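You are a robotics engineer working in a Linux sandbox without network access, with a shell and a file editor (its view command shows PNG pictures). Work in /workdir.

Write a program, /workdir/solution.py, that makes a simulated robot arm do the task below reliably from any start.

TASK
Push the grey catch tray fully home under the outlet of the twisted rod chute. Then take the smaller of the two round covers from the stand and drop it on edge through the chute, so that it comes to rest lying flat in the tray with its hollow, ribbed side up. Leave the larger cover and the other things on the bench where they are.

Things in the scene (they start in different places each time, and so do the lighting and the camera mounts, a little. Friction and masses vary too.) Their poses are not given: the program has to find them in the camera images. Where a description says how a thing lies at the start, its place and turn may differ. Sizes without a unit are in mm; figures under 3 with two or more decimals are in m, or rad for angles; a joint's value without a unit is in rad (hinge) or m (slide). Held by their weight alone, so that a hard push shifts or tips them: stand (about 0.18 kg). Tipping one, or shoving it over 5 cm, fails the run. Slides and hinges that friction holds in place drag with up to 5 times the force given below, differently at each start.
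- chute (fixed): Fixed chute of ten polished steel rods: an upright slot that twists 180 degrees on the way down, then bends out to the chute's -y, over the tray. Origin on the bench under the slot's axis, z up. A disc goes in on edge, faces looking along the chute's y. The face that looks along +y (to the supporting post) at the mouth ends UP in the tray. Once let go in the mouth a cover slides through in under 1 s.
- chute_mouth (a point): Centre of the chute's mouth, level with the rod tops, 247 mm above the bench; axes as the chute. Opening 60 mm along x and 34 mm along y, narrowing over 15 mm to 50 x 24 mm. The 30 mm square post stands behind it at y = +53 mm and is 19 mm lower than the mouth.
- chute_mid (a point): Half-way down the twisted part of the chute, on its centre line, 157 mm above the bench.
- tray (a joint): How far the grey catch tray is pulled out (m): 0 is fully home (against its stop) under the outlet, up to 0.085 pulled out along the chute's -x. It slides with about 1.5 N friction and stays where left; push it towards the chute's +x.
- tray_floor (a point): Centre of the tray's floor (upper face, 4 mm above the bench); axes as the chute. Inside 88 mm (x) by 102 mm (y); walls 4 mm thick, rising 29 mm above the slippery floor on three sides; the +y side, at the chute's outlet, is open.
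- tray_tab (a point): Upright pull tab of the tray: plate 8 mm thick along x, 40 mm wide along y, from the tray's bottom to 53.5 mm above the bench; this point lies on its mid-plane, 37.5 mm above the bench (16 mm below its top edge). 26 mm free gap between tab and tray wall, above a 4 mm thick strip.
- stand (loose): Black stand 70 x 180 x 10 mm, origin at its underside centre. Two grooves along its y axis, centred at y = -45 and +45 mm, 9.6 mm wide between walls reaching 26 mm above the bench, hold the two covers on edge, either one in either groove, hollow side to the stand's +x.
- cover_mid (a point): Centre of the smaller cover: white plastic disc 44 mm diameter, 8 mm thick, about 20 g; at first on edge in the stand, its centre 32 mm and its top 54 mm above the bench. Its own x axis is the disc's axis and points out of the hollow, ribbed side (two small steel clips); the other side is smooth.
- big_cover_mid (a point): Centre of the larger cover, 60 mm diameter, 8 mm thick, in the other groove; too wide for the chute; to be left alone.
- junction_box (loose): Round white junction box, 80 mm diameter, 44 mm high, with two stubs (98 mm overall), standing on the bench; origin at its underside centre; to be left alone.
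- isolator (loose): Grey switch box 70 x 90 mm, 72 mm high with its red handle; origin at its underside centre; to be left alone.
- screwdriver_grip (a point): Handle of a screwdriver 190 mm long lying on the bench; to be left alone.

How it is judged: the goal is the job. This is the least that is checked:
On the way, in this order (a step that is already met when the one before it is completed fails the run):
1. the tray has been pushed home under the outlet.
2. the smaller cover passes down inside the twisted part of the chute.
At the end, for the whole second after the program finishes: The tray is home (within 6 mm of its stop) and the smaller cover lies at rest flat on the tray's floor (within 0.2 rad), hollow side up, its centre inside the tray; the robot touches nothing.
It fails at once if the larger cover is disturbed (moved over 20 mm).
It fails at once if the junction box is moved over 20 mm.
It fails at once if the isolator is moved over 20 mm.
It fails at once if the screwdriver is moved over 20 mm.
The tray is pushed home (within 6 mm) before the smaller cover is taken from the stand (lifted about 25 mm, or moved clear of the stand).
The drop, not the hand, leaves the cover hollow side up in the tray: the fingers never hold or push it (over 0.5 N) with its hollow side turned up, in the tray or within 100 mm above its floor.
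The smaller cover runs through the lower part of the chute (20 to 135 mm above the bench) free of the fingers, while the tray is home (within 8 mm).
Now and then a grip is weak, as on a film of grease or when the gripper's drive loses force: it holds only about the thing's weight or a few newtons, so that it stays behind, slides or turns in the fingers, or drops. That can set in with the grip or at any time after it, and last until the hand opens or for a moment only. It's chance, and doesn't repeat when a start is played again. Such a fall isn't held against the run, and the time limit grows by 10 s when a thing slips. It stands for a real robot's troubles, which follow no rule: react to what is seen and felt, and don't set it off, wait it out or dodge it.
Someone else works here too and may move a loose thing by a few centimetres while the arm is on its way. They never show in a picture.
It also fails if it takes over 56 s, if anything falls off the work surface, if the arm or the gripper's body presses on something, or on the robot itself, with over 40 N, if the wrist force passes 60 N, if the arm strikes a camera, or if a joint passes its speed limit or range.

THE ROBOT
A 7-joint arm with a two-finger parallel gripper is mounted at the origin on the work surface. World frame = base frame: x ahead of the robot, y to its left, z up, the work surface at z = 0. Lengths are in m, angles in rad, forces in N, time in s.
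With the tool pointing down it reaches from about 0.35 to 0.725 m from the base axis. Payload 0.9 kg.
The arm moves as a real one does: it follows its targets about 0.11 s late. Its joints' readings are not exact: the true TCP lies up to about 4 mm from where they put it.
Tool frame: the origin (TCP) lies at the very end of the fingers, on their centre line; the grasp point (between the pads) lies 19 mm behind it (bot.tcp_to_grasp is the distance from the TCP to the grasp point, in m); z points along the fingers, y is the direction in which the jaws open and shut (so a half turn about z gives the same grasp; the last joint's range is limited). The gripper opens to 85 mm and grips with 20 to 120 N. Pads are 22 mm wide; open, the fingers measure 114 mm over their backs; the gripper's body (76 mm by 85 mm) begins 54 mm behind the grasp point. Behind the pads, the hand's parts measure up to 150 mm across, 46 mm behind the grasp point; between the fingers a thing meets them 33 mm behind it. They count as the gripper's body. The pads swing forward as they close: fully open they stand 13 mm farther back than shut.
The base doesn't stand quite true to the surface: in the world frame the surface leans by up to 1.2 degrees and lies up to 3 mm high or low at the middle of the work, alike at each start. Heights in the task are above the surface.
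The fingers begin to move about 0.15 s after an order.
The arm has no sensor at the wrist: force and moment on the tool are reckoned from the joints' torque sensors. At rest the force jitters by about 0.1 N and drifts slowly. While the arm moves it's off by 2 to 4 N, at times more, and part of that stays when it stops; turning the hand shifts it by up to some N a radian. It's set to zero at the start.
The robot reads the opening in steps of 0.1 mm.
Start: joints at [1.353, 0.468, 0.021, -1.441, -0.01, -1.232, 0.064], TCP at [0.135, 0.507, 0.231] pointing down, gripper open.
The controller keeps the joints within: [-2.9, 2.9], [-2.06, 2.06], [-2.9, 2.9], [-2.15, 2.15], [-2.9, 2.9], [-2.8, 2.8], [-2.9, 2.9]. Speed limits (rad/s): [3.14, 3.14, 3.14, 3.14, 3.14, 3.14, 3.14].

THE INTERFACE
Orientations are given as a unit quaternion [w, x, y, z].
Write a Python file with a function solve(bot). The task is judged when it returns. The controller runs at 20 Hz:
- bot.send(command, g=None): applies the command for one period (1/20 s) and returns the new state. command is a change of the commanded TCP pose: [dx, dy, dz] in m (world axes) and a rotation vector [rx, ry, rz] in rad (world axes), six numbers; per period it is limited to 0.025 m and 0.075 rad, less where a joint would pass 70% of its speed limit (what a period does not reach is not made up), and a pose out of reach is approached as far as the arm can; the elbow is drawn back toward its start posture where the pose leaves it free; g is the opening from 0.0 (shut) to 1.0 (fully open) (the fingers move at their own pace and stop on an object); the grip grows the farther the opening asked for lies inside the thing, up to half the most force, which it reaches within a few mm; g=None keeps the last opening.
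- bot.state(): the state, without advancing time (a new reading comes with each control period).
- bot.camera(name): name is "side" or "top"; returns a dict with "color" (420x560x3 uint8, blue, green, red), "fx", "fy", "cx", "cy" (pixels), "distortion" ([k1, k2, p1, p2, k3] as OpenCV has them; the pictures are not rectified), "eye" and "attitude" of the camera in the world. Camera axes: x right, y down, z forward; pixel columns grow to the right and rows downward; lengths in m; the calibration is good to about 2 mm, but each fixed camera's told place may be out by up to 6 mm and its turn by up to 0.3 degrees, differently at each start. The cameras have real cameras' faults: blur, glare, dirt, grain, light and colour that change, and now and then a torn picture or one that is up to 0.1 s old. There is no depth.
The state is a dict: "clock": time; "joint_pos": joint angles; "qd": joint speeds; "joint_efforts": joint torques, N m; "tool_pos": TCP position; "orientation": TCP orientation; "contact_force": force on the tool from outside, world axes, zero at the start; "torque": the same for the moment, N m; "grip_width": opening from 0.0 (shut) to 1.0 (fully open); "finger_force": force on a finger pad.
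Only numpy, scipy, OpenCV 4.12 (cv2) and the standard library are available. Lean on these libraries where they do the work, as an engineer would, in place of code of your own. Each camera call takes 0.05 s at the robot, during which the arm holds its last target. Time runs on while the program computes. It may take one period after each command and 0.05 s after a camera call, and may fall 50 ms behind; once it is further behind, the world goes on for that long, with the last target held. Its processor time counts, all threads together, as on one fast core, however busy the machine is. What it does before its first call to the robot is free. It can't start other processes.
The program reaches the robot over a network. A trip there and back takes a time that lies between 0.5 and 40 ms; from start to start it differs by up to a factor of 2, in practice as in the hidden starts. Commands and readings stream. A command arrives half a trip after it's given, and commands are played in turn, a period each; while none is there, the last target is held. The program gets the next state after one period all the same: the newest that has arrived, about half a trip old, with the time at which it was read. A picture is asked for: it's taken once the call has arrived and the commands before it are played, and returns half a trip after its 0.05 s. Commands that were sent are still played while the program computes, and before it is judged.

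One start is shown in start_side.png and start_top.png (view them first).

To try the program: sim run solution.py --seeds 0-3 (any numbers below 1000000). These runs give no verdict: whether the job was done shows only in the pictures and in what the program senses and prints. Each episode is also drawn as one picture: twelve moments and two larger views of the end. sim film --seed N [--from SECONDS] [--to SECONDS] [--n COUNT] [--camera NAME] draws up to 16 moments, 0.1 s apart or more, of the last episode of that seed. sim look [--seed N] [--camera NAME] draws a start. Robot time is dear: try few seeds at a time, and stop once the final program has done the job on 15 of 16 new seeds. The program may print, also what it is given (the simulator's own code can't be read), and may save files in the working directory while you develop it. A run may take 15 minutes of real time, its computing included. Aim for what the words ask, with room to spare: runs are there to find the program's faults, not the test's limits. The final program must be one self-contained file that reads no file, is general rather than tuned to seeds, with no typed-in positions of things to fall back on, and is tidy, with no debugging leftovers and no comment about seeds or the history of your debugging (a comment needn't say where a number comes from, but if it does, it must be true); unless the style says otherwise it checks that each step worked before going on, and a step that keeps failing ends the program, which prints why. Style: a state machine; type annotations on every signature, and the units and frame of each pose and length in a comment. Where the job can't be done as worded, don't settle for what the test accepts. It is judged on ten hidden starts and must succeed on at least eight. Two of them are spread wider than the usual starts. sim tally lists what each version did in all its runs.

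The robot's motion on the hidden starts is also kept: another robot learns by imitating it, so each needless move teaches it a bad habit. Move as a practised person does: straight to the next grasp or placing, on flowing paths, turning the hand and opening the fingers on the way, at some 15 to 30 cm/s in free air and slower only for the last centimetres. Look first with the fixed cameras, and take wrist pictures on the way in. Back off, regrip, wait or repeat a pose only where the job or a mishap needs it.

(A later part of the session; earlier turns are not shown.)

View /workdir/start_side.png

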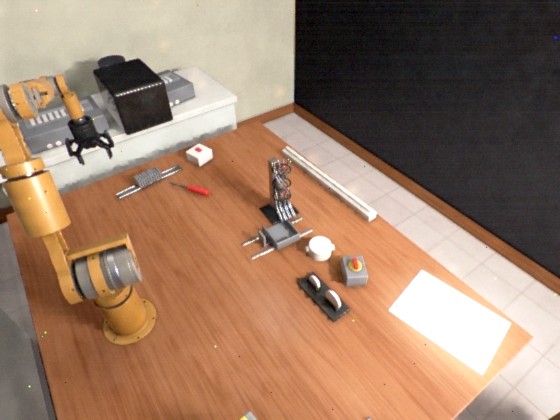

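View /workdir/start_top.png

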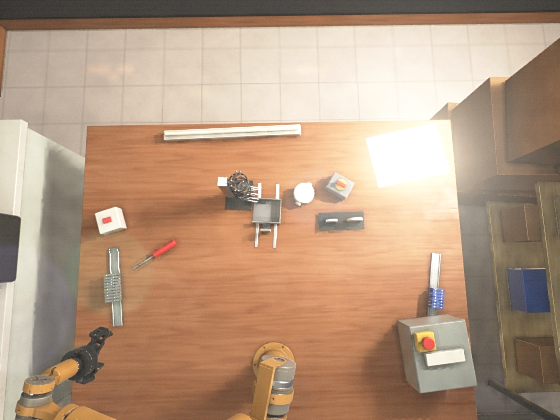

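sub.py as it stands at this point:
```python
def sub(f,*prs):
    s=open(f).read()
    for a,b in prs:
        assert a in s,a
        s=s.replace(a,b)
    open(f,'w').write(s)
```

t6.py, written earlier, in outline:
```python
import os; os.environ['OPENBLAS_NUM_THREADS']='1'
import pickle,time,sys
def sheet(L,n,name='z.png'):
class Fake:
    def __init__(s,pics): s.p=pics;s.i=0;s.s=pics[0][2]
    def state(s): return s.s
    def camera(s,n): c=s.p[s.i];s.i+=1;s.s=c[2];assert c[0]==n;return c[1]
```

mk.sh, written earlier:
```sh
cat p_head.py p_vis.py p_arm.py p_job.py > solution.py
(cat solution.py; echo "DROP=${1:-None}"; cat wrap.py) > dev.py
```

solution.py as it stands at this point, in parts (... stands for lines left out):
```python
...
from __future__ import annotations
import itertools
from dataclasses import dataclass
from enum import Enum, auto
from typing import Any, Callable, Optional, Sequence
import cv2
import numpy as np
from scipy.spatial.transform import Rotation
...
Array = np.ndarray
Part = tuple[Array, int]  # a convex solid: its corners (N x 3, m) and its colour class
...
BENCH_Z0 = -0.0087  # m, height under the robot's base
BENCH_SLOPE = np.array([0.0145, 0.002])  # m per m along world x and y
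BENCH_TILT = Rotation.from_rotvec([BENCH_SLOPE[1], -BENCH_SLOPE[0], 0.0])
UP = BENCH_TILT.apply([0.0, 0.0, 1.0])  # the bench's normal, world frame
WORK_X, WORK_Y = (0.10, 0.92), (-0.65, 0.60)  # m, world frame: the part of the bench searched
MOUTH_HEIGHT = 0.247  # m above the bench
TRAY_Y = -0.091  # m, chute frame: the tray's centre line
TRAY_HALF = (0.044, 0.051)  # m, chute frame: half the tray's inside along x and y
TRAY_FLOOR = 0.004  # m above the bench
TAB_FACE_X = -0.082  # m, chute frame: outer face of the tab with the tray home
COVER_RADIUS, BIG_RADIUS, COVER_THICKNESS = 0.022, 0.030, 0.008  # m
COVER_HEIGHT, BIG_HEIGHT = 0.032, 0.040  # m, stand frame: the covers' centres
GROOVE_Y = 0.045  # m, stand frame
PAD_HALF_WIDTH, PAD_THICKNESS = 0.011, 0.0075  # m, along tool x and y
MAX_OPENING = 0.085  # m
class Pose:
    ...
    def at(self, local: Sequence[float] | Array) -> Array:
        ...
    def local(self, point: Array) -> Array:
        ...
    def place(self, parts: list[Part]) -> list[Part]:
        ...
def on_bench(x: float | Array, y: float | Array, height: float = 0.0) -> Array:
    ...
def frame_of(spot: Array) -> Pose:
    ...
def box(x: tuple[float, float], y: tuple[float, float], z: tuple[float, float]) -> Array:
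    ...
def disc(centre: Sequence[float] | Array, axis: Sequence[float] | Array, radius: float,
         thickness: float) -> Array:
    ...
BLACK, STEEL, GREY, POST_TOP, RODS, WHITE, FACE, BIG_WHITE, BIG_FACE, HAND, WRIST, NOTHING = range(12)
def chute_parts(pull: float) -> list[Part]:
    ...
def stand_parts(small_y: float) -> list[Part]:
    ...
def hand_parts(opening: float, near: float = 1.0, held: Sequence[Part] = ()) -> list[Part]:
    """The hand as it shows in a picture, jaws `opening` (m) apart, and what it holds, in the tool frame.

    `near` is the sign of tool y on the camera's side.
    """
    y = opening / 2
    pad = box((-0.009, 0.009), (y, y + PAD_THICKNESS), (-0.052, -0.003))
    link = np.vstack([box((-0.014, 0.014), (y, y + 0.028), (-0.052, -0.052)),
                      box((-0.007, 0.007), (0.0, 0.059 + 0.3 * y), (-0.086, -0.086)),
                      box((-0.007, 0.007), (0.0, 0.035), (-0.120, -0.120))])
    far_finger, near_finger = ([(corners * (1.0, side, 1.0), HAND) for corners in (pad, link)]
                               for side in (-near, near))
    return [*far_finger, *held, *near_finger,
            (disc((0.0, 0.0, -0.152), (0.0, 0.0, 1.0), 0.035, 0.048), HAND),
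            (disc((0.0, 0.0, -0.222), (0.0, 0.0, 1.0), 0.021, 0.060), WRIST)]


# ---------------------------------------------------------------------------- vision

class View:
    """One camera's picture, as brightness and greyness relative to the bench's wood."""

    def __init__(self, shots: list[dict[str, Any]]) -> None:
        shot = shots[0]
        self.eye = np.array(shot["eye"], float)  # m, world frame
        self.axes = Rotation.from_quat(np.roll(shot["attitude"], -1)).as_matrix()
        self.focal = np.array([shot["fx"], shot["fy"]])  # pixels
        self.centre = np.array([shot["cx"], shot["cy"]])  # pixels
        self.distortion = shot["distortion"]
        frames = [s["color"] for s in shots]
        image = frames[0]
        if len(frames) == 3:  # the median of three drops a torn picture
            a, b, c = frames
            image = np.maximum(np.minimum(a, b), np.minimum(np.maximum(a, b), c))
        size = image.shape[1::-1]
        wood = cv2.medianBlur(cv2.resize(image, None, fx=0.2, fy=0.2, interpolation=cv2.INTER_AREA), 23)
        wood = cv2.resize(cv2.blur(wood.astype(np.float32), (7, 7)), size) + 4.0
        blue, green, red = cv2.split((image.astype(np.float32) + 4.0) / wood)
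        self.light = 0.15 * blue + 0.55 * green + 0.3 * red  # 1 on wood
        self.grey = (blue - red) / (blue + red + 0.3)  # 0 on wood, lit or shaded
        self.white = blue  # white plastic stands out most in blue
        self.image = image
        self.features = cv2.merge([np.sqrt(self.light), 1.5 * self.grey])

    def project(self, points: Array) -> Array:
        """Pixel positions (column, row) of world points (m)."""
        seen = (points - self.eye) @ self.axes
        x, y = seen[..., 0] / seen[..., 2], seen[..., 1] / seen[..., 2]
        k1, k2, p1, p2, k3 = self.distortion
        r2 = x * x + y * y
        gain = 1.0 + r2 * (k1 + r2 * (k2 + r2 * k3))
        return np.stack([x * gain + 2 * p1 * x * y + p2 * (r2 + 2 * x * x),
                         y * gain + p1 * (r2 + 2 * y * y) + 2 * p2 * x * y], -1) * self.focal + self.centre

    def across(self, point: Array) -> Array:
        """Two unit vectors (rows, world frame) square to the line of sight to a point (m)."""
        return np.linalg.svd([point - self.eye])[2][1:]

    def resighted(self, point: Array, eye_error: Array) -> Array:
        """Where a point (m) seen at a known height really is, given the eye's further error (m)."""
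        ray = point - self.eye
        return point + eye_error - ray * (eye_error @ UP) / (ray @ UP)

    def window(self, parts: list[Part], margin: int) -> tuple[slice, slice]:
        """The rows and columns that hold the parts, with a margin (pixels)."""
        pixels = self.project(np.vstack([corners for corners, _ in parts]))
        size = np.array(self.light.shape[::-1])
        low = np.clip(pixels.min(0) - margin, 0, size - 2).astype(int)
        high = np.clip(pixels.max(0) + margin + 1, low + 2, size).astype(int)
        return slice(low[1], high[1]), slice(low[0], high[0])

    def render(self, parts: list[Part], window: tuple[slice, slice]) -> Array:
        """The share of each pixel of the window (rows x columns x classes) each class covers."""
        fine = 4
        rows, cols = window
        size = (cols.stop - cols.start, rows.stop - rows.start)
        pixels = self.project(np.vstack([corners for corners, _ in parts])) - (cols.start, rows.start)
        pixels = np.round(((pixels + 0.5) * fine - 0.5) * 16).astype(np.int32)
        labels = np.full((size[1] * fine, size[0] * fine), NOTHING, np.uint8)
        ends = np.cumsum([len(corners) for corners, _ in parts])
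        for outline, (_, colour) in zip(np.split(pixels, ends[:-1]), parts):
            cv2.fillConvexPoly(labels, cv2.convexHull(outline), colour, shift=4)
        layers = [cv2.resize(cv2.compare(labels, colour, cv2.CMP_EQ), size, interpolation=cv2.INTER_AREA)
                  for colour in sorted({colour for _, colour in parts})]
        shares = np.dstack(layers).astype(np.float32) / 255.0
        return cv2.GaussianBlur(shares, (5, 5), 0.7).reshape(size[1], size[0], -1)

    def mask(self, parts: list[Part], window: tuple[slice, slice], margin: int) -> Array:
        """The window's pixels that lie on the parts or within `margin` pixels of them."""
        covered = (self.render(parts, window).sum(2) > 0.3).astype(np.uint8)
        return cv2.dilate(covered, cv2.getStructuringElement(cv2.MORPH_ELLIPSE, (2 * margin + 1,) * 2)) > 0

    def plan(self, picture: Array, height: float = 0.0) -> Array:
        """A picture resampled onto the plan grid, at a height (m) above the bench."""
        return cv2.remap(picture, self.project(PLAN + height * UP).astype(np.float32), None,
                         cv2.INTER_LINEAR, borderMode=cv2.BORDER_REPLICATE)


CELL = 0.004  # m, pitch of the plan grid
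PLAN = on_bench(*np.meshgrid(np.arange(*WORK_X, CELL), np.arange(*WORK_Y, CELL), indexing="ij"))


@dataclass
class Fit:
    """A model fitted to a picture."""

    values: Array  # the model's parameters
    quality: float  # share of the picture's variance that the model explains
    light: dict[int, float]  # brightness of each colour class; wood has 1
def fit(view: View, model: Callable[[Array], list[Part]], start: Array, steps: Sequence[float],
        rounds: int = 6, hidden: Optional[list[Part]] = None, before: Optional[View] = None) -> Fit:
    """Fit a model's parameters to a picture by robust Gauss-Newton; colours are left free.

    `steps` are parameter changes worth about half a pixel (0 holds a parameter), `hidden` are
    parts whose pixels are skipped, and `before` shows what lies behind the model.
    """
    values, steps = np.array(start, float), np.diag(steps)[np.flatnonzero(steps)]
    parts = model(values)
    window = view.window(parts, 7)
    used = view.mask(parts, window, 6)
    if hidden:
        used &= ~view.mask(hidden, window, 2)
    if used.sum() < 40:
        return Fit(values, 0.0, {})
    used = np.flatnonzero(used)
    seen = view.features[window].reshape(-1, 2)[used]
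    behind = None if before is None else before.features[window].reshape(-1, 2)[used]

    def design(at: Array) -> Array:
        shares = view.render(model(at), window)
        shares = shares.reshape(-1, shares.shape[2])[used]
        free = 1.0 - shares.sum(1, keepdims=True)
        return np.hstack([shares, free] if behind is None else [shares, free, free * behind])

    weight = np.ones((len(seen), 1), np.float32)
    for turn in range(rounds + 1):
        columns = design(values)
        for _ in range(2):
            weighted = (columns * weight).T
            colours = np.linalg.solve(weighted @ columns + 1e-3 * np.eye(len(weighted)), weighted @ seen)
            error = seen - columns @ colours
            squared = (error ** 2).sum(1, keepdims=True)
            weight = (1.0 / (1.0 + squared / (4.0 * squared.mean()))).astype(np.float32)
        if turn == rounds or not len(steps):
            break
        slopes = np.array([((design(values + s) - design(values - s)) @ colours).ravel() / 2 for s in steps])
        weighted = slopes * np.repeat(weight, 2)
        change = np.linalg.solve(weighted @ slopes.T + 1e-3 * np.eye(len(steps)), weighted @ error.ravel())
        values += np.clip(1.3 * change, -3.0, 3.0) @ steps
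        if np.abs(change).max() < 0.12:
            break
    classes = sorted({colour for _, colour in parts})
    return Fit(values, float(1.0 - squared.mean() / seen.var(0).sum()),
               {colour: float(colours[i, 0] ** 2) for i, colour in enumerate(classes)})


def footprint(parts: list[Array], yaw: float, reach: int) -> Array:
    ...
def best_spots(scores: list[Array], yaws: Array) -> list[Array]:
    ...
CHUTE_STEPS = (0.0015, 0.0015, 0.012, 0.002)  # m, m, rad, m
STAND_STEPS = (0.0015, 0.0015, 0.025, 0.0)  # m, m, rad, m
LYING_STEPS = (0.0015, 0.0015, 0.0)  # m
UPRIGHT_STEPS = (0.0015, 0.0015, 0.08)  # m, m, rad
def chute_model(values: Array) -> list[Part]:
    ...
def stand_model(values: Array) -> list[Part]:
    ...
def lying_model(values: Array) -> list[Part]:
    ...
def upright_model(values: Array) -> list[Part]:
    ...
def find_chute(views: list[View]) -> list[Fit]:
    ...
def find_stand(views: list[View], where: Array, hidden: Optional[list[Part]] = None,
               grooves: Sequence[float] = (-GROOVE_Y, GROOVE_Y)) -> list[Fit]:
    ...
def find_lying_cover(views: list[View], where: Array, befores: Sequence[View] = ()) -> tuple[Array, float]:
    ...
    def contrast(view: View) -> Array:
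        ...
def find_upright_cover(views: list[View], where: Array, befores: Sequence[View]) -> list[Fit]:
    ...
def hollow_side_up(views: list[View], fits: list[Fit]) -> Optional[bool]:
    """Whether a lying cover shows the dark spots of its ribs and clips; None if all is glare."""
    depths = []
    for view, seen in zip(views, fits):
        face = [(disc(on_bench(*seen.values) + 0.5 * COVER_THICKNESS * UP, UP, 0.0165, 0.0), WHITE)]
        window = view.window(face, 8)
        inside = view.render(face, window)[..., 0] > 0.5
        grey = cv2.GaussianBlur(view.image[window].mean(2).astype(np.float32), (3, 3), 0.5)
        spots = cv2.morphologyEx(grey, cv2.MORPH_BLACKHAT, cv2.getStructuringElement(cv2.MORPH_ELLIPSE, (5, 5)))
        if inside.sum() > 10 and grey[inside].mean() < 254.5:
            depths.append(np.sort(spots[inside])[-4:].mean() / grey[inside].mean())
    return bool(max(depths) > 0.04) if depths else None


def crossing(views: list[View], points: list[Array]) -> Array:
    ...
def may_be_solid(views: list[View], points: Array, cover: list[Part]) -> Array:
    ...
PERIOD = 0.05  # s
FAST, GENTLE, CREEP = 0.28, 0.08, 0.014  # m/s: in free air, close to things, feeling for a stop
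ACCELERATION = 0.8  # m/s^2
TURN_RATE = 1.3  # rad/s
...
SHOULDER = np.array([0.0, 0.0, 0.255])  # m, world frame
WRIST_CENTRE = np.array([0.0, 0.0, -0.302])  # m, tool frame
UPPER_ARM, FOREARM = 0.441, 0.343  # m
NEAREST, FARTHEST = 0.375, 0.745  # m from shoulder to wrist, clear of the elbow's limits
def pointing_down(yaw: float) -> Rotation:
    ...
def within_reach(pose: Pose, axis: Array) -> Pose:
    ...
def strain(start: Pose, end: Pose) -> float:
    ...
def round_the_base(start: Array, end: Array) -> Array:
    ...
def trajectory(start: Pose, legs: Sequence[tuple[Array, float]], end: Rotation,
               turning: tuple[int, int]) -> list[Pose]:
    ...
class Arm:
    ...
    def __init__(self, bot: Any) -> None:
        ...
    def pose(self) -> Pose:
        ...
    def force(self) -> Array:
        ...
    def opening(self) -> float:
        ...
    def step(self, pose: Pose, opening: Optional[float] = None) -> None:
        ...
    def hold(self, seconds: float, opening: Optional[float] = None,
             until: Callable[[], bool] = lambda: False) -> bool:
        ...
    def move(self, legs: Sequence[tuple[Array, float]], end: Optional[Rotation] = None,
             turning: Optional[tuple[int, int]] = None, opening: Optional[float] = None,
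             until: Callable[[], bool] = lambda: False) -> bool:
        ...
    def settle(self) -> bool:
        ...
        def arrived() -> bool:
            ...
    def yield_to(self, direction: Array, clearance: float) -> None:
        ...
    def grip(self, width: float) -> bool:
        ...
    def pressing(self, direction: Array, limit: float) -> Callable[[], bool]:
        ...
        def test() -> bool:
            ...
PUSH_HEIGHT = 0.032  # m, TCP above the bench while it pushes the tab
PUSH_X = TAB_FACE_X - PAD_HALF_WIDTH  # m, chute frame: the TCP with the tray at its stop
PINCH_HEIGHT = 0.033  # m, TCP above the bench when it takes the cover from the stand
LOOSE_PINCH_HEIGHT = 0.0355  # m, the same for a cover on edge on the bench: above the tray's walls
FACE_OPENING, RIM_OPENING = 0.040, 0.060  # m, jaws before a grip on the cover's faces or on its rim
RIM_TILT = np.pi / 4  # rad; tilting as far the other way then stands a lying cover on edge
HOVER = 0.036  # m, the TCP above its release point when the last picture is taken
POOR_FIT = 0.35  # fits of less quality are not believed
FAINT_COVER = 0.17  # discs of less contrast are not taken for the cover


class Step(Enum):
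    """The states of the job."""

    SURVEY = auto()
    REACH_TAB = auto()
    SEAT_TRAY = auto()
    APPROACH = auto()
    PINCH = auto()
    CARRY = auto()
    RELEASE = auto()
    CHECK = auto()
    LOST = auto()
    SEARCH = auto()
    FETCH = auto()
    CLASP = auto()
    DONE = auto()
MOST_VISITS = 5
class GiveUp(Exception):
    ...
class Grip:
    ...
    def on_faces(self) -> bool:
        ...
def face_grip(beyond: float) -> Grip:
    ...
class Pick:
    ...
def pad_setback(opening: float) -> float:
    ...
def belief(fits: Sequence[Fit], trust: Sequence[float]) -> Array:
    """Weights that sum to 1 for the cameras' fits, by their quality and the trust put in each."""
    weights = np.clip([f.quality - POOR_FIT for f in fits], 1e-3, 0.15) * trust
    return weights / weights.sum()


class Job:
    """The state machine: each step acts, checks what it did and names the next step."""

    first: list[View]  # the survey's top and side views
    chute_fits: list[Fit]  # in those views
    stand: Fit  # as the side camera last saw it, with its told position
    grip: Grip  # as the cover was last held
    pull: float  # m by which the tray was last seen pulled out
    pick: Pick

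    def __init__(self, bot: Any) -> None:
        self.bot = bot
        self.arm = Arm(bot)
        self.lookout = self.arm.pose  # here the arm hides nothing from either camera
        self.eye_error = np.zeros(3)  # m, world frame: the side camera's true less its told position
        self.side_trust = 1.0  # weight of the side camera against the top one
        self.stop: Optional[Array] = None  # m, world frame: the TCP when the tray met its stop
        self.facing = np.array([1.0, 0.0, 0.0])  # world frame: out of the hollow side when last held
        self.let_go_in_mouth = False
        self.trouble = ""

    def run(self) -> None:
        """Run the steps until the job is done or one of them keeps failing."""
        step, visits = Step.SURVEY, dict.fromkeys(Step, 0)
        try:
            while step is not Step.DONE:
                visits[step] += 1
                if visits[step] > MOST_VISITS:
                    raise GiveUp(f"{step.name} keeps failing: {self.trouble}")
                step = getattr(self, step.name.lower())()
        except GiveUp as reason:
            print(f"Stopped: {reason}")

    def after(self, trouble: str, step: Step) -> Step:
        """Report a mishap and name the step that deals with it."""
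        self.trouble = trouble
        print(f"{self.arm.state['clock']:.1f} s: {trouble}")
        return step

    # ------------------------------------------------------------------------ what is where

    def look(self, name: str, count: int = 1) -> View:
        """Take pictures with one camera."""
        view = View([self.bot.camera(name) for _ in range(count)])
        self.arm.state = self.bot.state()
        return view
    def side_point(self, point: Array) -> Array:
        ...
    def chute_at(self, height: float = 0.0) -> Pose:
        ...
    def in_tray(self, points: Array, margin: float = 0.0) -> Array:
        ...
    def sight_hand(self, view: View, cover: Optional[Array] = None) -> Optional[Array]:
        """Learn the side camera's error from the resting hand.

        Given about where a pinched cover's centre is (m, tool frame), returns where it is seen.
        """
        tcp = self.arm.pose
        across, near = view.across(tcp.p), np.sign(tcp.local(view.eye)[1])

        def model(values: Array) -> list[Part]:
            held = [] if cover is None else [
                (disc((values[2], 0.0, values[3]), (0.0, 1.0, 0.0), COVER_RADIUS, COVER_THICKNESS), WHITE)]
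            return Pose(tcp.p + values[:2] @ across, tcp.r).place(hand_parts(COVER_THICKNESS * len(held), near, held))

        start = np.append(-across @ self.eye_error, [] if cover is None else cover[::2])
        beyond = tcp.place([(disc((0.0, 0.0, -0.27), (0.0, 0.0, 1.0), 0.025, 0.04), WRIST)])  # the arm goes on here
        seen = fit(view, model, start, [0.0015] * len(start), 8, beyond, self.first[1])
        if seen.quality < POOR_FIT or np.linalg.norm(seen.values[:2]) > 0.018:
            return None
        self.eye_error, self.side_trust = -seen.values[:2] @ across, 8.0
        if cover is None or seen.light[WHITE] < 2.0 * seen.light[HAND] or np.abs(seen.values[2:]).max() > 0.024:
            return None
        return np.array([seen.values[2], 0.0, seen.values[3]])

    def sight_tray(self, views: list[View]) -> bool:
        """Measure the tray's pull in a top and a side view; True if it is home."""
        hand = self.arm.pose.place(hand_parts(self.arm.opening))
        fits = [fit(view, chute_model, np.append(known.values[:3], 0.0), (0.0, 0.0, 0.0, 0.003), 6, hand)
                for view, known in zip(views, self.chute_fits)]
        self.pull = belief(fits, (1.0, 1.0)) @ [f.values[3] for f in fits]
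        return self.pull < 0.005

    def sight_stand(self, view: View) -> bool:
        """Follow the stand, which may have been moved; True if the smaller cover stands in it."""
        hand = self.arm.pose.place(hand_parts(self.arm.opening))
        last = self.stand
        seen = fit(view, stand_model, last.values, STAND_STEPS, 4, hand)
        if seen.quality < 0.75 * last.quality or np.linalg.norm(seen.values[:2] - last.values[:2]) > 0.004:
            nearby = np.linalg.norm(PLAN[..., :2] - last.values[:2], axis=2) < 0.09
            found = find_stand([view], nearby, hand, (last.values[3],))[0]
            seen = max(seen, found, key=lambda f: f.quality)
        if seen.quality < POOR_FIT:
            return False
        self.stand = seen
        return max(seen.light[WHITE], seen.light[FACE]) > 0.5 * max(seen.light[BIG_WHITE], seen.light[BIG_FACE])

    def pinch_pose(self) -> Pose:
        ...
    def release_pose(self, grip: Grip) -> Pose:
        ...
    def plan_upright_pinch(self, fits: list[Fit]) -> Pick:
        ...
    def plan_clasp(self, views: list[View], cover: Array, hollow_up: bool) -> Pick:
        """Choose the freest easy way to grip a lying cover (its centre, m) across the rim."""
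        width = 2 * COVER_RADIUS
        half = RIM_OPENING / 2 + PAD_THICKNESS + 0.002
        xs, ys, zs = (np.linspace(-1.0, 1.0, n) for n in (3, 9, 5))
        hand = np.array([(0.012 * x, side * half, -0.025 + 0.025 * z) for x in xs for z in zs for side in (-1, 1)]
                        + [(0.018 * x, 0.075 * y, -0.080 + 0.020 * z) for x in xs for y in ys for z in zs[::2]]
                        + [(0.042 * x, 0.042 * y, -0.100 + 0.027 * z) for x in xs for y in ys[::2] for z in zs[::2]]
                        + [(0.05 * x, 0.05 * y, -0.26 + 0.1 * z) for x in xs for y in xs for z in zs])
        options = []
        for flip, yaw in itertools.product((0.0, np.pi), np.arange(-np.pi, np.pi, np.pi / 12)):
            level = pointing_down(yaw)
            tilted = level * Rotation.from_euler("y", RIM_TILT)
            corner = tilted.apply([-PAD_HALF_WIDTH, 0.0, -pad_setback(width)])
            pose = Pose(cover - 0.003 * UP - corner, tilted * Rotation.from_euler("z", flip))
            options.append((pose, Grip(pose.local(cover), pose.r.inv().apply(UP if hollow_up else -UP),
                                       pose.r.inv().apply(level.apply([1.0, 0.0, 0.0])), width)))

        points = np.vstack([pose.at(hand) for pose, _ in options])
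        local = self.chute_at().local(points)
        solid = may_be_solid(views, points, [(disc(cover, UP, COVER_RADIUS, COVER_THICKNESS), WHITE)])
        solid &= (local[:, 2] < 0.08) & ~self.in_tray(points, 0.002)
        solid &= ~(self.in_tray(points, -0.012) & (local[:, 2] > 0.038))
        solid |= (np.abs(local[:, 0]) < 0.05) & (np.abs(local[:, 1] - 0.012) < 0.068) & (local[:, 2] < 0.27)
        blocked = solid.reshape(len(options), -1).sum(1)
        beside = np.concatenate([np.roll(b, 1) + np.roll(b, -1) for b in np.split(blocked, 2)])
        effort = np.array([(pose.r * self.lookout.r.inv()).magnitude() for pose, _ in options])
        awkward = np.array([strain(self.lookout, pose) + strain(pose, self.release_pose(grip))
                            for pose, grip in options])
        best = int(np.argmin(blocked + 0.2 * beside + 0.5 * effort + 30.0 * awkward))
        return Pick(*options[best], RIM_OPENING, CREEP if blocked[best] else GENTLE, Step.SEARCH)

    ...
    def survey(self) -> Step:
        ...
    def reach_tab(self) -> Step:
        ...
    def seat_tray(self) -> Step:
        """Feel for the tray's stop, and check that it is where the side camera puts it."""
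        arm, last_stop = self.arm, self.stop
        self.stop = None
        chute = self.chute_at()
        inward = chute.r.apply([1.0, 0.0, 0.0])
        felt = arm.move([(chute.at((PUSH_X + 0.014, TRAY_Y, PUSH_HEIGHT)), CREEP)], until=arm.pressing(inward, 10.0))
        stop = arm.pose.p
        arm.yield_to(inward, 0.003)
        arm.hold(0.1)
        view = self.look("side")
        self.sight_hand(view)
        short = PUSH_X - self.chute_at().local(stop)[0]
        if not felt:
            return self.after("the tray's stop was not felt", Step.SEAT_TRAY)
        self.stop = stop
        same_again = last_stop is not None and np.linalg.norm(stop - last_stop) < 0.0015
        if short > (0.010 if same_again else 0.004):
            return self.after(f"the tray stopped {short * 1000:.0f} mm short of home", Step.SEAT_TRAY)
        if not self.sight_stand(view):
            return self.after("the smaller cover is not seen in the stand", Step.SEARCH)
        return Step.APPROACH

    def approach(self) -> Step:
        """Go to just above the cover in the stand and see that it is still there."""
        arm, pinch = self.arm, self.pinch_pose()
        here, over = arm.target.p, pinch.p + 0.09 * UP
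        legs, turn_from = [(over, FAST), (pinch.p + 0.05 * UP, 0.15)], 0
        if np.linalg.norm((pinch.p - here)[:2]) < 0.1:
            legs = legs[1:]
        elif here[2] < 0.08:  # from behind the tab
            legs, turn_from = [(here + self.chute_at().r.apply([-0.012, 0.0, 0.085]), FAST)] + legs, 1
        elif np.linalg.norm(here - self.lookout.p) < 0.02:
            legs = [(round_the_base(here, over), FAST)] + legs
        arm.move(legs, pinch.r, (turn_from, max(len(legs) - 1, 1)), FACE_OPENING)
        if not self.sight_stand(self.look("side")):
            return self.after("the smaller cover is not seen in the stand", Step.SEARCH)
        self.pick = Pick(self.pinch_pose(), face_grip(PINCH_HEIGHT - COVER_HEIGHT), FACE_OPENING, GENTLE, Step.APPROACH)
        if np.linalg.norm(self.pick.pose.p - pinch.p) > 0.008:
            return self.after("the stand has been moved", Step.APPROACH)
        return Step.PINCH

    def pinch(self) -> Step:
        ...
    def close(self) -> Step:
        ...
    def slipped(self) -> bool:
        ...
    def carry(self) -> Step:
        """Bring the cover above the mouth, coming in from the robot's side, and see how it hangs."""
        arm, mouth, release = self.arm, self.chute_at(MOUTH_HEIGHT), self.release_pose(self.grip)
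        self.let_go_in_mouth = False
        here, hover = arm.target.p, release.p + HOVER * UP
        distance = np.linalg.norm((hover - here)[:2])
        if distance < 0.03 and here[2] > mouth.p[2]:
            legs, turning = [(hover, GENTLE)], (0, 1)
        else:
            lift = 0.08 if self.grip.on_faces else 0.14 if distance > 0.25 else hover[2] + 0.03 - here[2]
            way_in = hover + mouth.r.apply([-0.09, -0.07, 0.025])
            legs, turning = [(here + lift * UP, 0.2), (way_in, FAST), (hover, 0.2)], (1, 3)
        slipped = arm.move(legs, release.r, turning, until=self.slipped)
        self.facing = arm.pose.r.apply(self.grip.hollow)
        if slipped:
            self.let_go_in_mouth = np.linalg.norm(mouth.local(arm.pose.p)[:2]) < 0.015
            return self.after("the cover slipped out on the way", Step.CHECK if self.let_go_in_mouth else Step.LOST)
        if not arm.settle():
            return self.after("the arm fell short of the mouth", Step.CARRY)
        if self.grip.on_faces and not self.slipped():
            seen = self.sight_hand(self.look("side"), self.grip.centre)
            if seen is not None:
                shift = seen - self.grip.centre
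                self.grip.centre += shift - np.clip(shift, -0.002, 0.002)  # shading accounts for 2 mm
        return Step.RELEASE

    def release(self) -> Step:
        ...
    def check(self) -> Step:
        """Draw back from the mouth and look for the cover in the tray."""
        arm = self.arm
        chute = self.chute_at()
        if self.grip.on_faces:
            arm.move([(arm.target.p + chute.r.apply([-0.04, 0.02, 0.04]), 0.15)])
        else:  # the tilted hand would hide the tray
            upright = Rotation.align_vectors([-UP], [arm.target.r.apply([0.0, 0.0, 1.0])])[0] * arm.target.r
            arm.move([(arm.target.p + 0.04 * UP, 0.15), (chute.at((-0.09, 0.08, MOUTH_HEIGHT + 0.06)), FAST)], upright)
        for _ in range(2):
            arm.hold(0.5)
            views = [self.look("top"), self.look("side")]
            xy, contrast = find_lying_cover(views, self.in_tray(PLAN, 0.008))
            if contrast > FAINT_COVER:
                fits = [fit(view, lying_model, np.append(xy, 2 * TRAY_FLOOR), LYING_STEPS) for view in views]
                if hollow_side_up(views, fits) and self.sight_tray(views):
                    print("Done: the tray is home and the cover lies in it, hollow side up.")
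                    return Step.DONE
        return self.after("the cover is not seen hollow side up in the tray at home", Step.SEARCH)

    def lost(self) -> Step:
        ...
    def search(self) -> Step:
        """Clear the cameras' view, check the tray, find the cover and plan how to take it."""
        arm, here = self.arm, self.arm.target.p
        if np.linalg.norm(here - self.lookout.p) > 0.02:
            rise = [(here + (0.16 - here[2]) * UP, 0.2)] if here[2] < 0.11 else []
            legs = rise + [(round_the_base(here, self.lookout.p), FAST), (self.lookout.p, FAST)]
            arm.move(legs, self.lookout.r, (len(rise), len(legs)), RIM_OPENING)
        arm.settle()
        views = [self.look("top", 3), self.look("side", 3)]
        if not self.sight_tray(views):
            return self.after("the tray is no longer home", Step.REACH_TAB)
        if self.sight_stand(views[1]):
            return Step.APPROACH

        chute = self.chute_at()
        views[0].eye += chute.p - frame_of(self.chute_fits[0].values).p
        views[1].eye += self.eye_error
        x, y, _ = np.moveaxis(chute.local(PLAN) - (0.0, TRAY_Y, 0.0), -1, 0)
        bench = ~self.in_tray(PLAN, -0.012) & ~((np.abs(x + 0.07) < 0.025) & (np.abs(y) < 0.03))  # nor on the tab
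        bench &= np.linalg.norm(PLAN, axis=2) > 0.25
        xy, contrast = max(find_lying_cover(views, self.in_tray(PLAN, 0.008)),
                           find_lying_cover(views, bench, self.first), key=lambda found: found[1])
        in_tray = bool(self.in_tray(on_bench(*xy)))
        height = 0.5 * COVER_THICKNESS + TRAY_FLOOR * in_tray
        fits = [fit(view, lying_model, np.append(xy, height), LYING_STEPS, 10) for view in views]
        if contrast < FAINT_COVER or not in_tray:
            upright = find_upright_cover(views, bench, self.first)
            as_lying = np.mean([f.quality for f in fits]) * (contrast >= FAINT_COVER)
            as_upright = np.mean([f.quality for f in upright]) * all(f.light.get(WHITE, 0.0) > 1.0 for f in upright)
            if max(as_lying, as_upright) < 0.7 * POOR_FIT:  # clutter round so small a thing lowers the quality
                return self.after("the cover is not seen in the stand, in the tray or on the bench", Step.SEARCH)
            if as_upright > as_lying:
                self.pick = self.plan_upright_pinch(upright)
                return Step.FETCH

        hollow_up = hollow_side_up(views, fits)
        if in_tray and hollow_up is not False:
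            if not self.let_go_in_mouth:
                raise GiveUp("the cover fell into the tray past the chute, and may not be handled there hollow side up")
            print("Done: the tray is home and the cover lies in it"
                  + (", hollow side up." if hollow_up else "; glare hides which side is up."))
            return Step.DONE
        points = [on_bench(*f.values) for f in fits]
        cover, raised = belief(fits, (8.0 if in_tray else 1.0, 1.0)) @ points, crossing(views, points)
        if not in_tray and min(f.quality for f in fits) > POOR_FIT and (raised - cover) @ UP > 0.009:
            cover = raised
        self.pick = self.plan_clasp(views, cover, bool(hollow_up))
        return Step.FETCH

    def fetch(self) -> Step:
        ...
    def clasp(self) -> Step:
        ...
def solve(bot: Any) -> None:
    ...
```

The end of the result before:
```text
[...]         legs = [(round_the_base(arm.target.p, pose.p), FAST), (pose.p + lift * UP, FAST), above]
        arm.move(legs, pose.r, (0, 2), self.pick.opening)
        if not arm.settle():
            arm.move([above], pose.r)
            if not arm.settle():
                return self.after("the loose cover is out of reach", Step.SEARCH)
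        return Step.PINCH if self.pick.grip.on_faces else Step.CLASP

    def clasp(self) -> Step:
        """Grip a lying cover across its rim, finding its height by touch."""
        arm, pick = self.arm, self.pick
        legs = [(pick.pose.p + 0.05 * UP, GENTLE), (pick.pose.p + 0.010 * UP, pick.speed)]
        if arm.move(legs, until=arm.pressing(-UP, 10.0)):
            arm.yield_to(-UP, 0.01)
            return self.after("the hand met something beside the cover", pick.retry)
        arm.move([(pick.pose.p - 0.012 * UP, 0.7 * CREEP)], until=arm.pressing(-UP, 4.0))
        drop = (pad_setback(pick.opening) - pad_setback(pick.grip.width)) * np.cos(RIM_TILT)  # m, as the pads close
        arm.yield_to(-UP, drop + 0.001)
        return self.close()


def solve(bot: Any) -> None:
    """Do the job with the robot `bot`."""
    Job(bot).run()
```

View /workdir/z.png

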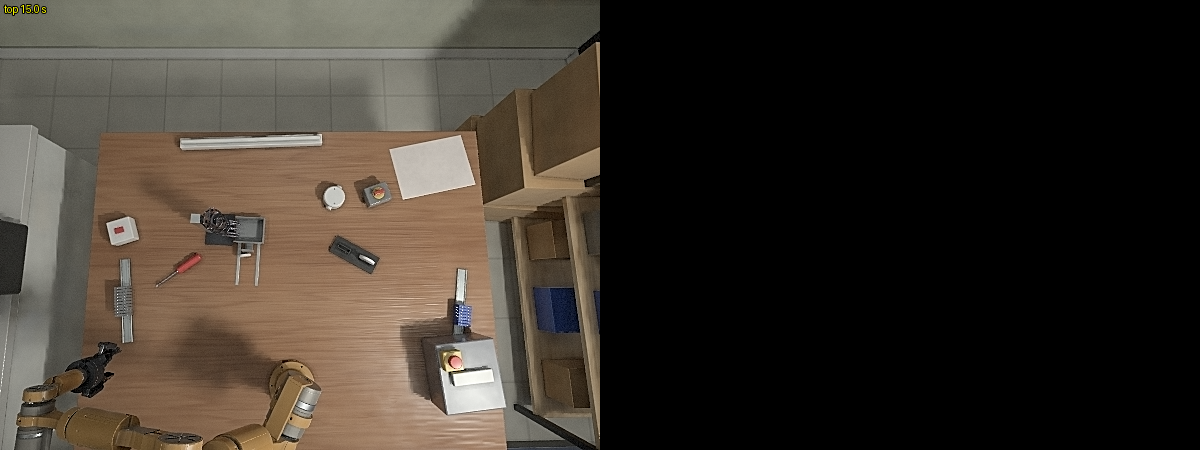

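```bash
cd /workdir; python3 - <<'E'
from sub import sub
sub('p_vis.py',("light: dict[int, float]  # brightness of each colour class; wood has 1","light: dict[int, float]  # brightness of each colour class that shows; wood has 1"),
("for i, colour in enumerate(classes)})","for i, colour in enumerate(classes) if columns[:, i].sum() > 6.0})"),
("None if all is glare.\"\"\"\n    depths = []","None if that is unclear.\"\"\"\n    depth, clear = 0.0, False"),
("""            depths.append(np.sort(spots[inside])[-4:].mean() / grey[inside].mean())
    return bool(max(depths) > 0.04) if depths else None""","""            depth = max(depth, np.sort(spots[inside])[-4:].mean() / grey[inside].mean())
            clear |= grey[inside].mean() < 240.0 and seen.quality > POOR_FIT
    if depth > 0.04:
        return True
    return False if clear and depth < 0.025 else None"""),
("CELL = 0.004  #","POOR_FIT = 0.35  # fits of less quality are not believed\nFAINT_COVER = 0.17  # discs of less contrast are not taken for the cover\nCELL = 0.004  #"))
sub('p_job.py',("POOR_FIT = 0.35  # fits of less quality are not believed\nFAINT_COVER = 0.17  # discs of less contrast are not taken for the cover\n",""),
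("""        if cover is None or seen.light[WHITE] < 2.0 * seen.light[HAND] or np.abs(seen.values[2:]).max() > 0.024:
""","""        if seen.light.get(WHITE, 0.0) < 2.0 * seen.light[HAND] or np.abs(seen.values[2:]).max() > 0.024:
"""),
('''def sight_stand(self, view: View) -> bool:
        """Follow the stand, which may have been moved; True if the smaller cover stands in it."""''','''def sight_stand(self, view: View) -> Optional[bool]:
        """Follow the stand, which may have been moved, and tell whether the smaller cover is in it.

        None means that the hand hides the cover's groove.
        """'''),
('''        return max(seen.light[WHITE], seen.light[FACE]) > 0.5 * max(seen.light[BIG_WHITE], seen.light[BIG_FACE])''',
'''        small, big = ([seen.light[colour] for colour in colours if colour in seen.light]
                      for colours in ((WHITE, FACE), (BIG_WHITE, BIG_FACE)))
        if not small:
            return None
        return max(small) > seen.light[BLACK] ** 0.6 * max(big, default=1.5) ** 0.4'''),
("        if not self.sight_stand(view):","        if self.sight_stand(view) is False:"),
('''        if not self.sight_stand(self.look("side")):
''','''        seated = self.sight_stand(self.look("side"))
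        if seated is False:
'''),
("FACE_OPENING, GENTLE, Step.APPROACH)","FACE_OPENING, GENTLE,\n                         Step.APPROACH if seated else Step.SEARCH)"),
("else 0.004):","else 0.005):"),
("            lift = 0.08 if self.grip.on_faces else 0.14 if distance > 0.25 else hover[2] + 0.03 - here[2]\n",
"            lift = 0.08 if self.grip.on_faces else 0.14\n            if distance < lift + 0.12:  # beside the chute: rise above it first\n                lift = hover[2] + 0.03 - here[2]\n"),
('''        for _ in range(2):
            arm.hold(0.5)
''','''        last = None
        for _ in range(5):
            arm.hold(0.3)
'''),
('''            if contrast > FAINT_COVER:
                fits = [fit(view, lying_model, np.append(xy, 2 * TRAY_FLOOR), LYING_STEPS) for view in views]
                if hollow_side_up(views, fits) and self.sight_tray(views):
                    print("Done: the tray is home and the cover lies in it, hollow side up.")
                    return Step.DONE
''','''            if contrast < FAINT_COVER:
                continue
            start = np.append(xy, TRAY_FLOOR + 0.5 * COVER_THICKNESS)
            fits = [fit(view, lying_model, start, LYING_STEPS, 8) for view in views]
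            now = belief(fits, (3.0, 1.0)) @ [f.values for f in fits]
            if last is not None and np.linalg.norm(now - last) < 0.002:
                hollow_up = hollow_side_up(views, fits)
                if hollow_up is not False and self.sight_tray(views):
                    return self.finish(hollow_up)
            last = now
'''),
('"the cover is not seen hollow side up in the tray at home"','"the cover is not seen at rest, hollow side up, in the tray at home"'),
('''            print("Done: the tray is home and the cover lies in it"
                  + (", hollow side up." if hollow_up else "; glare hides which side is up."))
            return Step.DONE
''','''            return self.finish(hollow_up)
'''),
('''    # ------------------------------------------------------------------------ what is where
''','''    @staticmethod
    def finish(hollow_up: Optional[bool]) -> Step:
        """Report what was last seen."""
        print("Done: the tray is home and the cover lies in it"
              + (", hollow side up." if hollow_up else "; the pictures do not show which side is up."))
        return Step.DONE

    # ------------------------------------------------------------------------ what is where
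'''),
("        arm = self.arm\n        chute = self.chute_at()\n","        arm, chute = self.arm, self.chute_at()\n"),
("        points = np.vstack([pose.at(hand)","        # Nothing but the chute's tower is over 80 mm high, and the tray is grey but hollow.\n        points = np.vstack([pose.at(hand)"),
("        hand = np.array([(0.012","        # Points (m, tool frame) on the pads, the fingers' links, the gripper's body and the wrist.\n        hand = np.array([(0.012"),
)
E
sh mk.sh; awk 'length>120' solution.py; cat > t11.py <<'E'
from t6 import *
import glob
for f in sorted(glob.glob('data/run_*')):
    log,pics=pickle.load(open(f,'rb')); b=Fake(pics); J=Job(b); J.survey(); v=J.look('side'); J.sight_hand(v); J.stop=J.arm.pose.p; o=[]
    for v in(v,None,1):
        if v is None: v=J.look('side')
        elif v==1: J.arm.state=pics[-1][2]; v=View([pics[-1][1]])
        r=J.sight_stand(v); l=J.stand.light; o.append((r,round(max(l.get(WHITE,0),l.get(FACE,0))/(l[BLACK]**.6*max(l.get(BIG_WHITE,1.5),l.get(BIG_FACE,0))**.4),2)))
    V=[View([pics[-2][1]]),v]; xy,c=find_lying_cover(V,J.in_tray(PLAN,.008)); F=[fit(w,lying_model,np.r_[xy,.008],LYING_STEPS,8) for w in V]
    print(f[9:15],o,round(c,2),hollow_side_up(V,F))
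E
python3 t11.py
```

```text
327186 [(True, 2.1), (True, 2.15), (False, 0.67)] 0.4 True
330118 [(True, 2.61), (True, 2.62), (False, 0.47)] 0.28 True
331117 [(True, 3.15), (True, 2.98), (False, 0.63)] 0.08 True
331589 [(True, 2.41), (True, 2.44), (False, 0.53)] 0.44 True
335004 [(True, 2.95), (True, 3.02), (False, 0.69)] 0.56 True
336900 [(True, 2.02), (True, 2.52), (False, 0.79)] 0.08 True
337446 [(True, 2.38), (True, 2.68), (False, 0.49)] 0.43 True
337545 [(True, 2.31), (True, 2.28), (False, 0.65)] 0.15 True
340221 [(True, 2.26), (True, 2.38), (False, 0.52)] 0.25 True
340403 [(True, 1.93), (True, 1.95), (False, 0.5)] 0.21 True
340938 [(True, 2.48), (True, 2.65), (False, 0.51)] 0.22 True
341456 [(True, 2.68), (True, 3.2), (False, 0.55)] 0.38 True
346606 [(True, 1.56), (True, 1.54), (False, 0.81)] 0.25 True
347978 [(True, 2.73), (True, 3.5), (False, 0.55)] 0.28 True
349819 [(True, 2.68), (True, 2.37), (False, 0.48)] 0.43 True
352252 [(True, 2.84), (True, 2.83), (False, 0.5)] 0.27 True
352642 [(True, 2.47), (True, 2.53), (False, 0.67)] 0.28 True
354469 [(True, 2.52), (True, 2.81), (False, 0.57)] 0.3 True
361311 [(True, 3.17), (True, 3.82), (False, 0.46)] 0.43 True
361689 [(True, 2.77), (True, 2.79), (False, 0.64)] 0.53 True
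362125 [(True, 2.75), (True, 2.8), (False, 0.35)] 0.43 True
362136 [(True, 2.07), (True, 2.16), (False, 0.71)] 0.3 True
362382 [(True, 2.73), (True, 3.26), (False, 0.82)] 0.5 True
362737 [(True, 3.1), (True, 3.12), (False, 0.53)] 0.38 True
364288 [(True, 2.51), (True, 2.63), (False, 0.64)] 0.4 True
366489 [(True, 1.97), (True, 2.04), (False, 0.85)] 0.33 True
366746 [(True, 2.11), (True, 2.42), (False, 0.48)] 0.28 True
367344 [(True, 4.6), (True, 5.56), (False, 0.66)] 0.33 True
368804 [(True, 2.96), (True, 3.08), (False, 0.48)] 0.3 True
369569 [(True, 6.33), (True, 6.53), (False, 0.36)] 0.49 True
```

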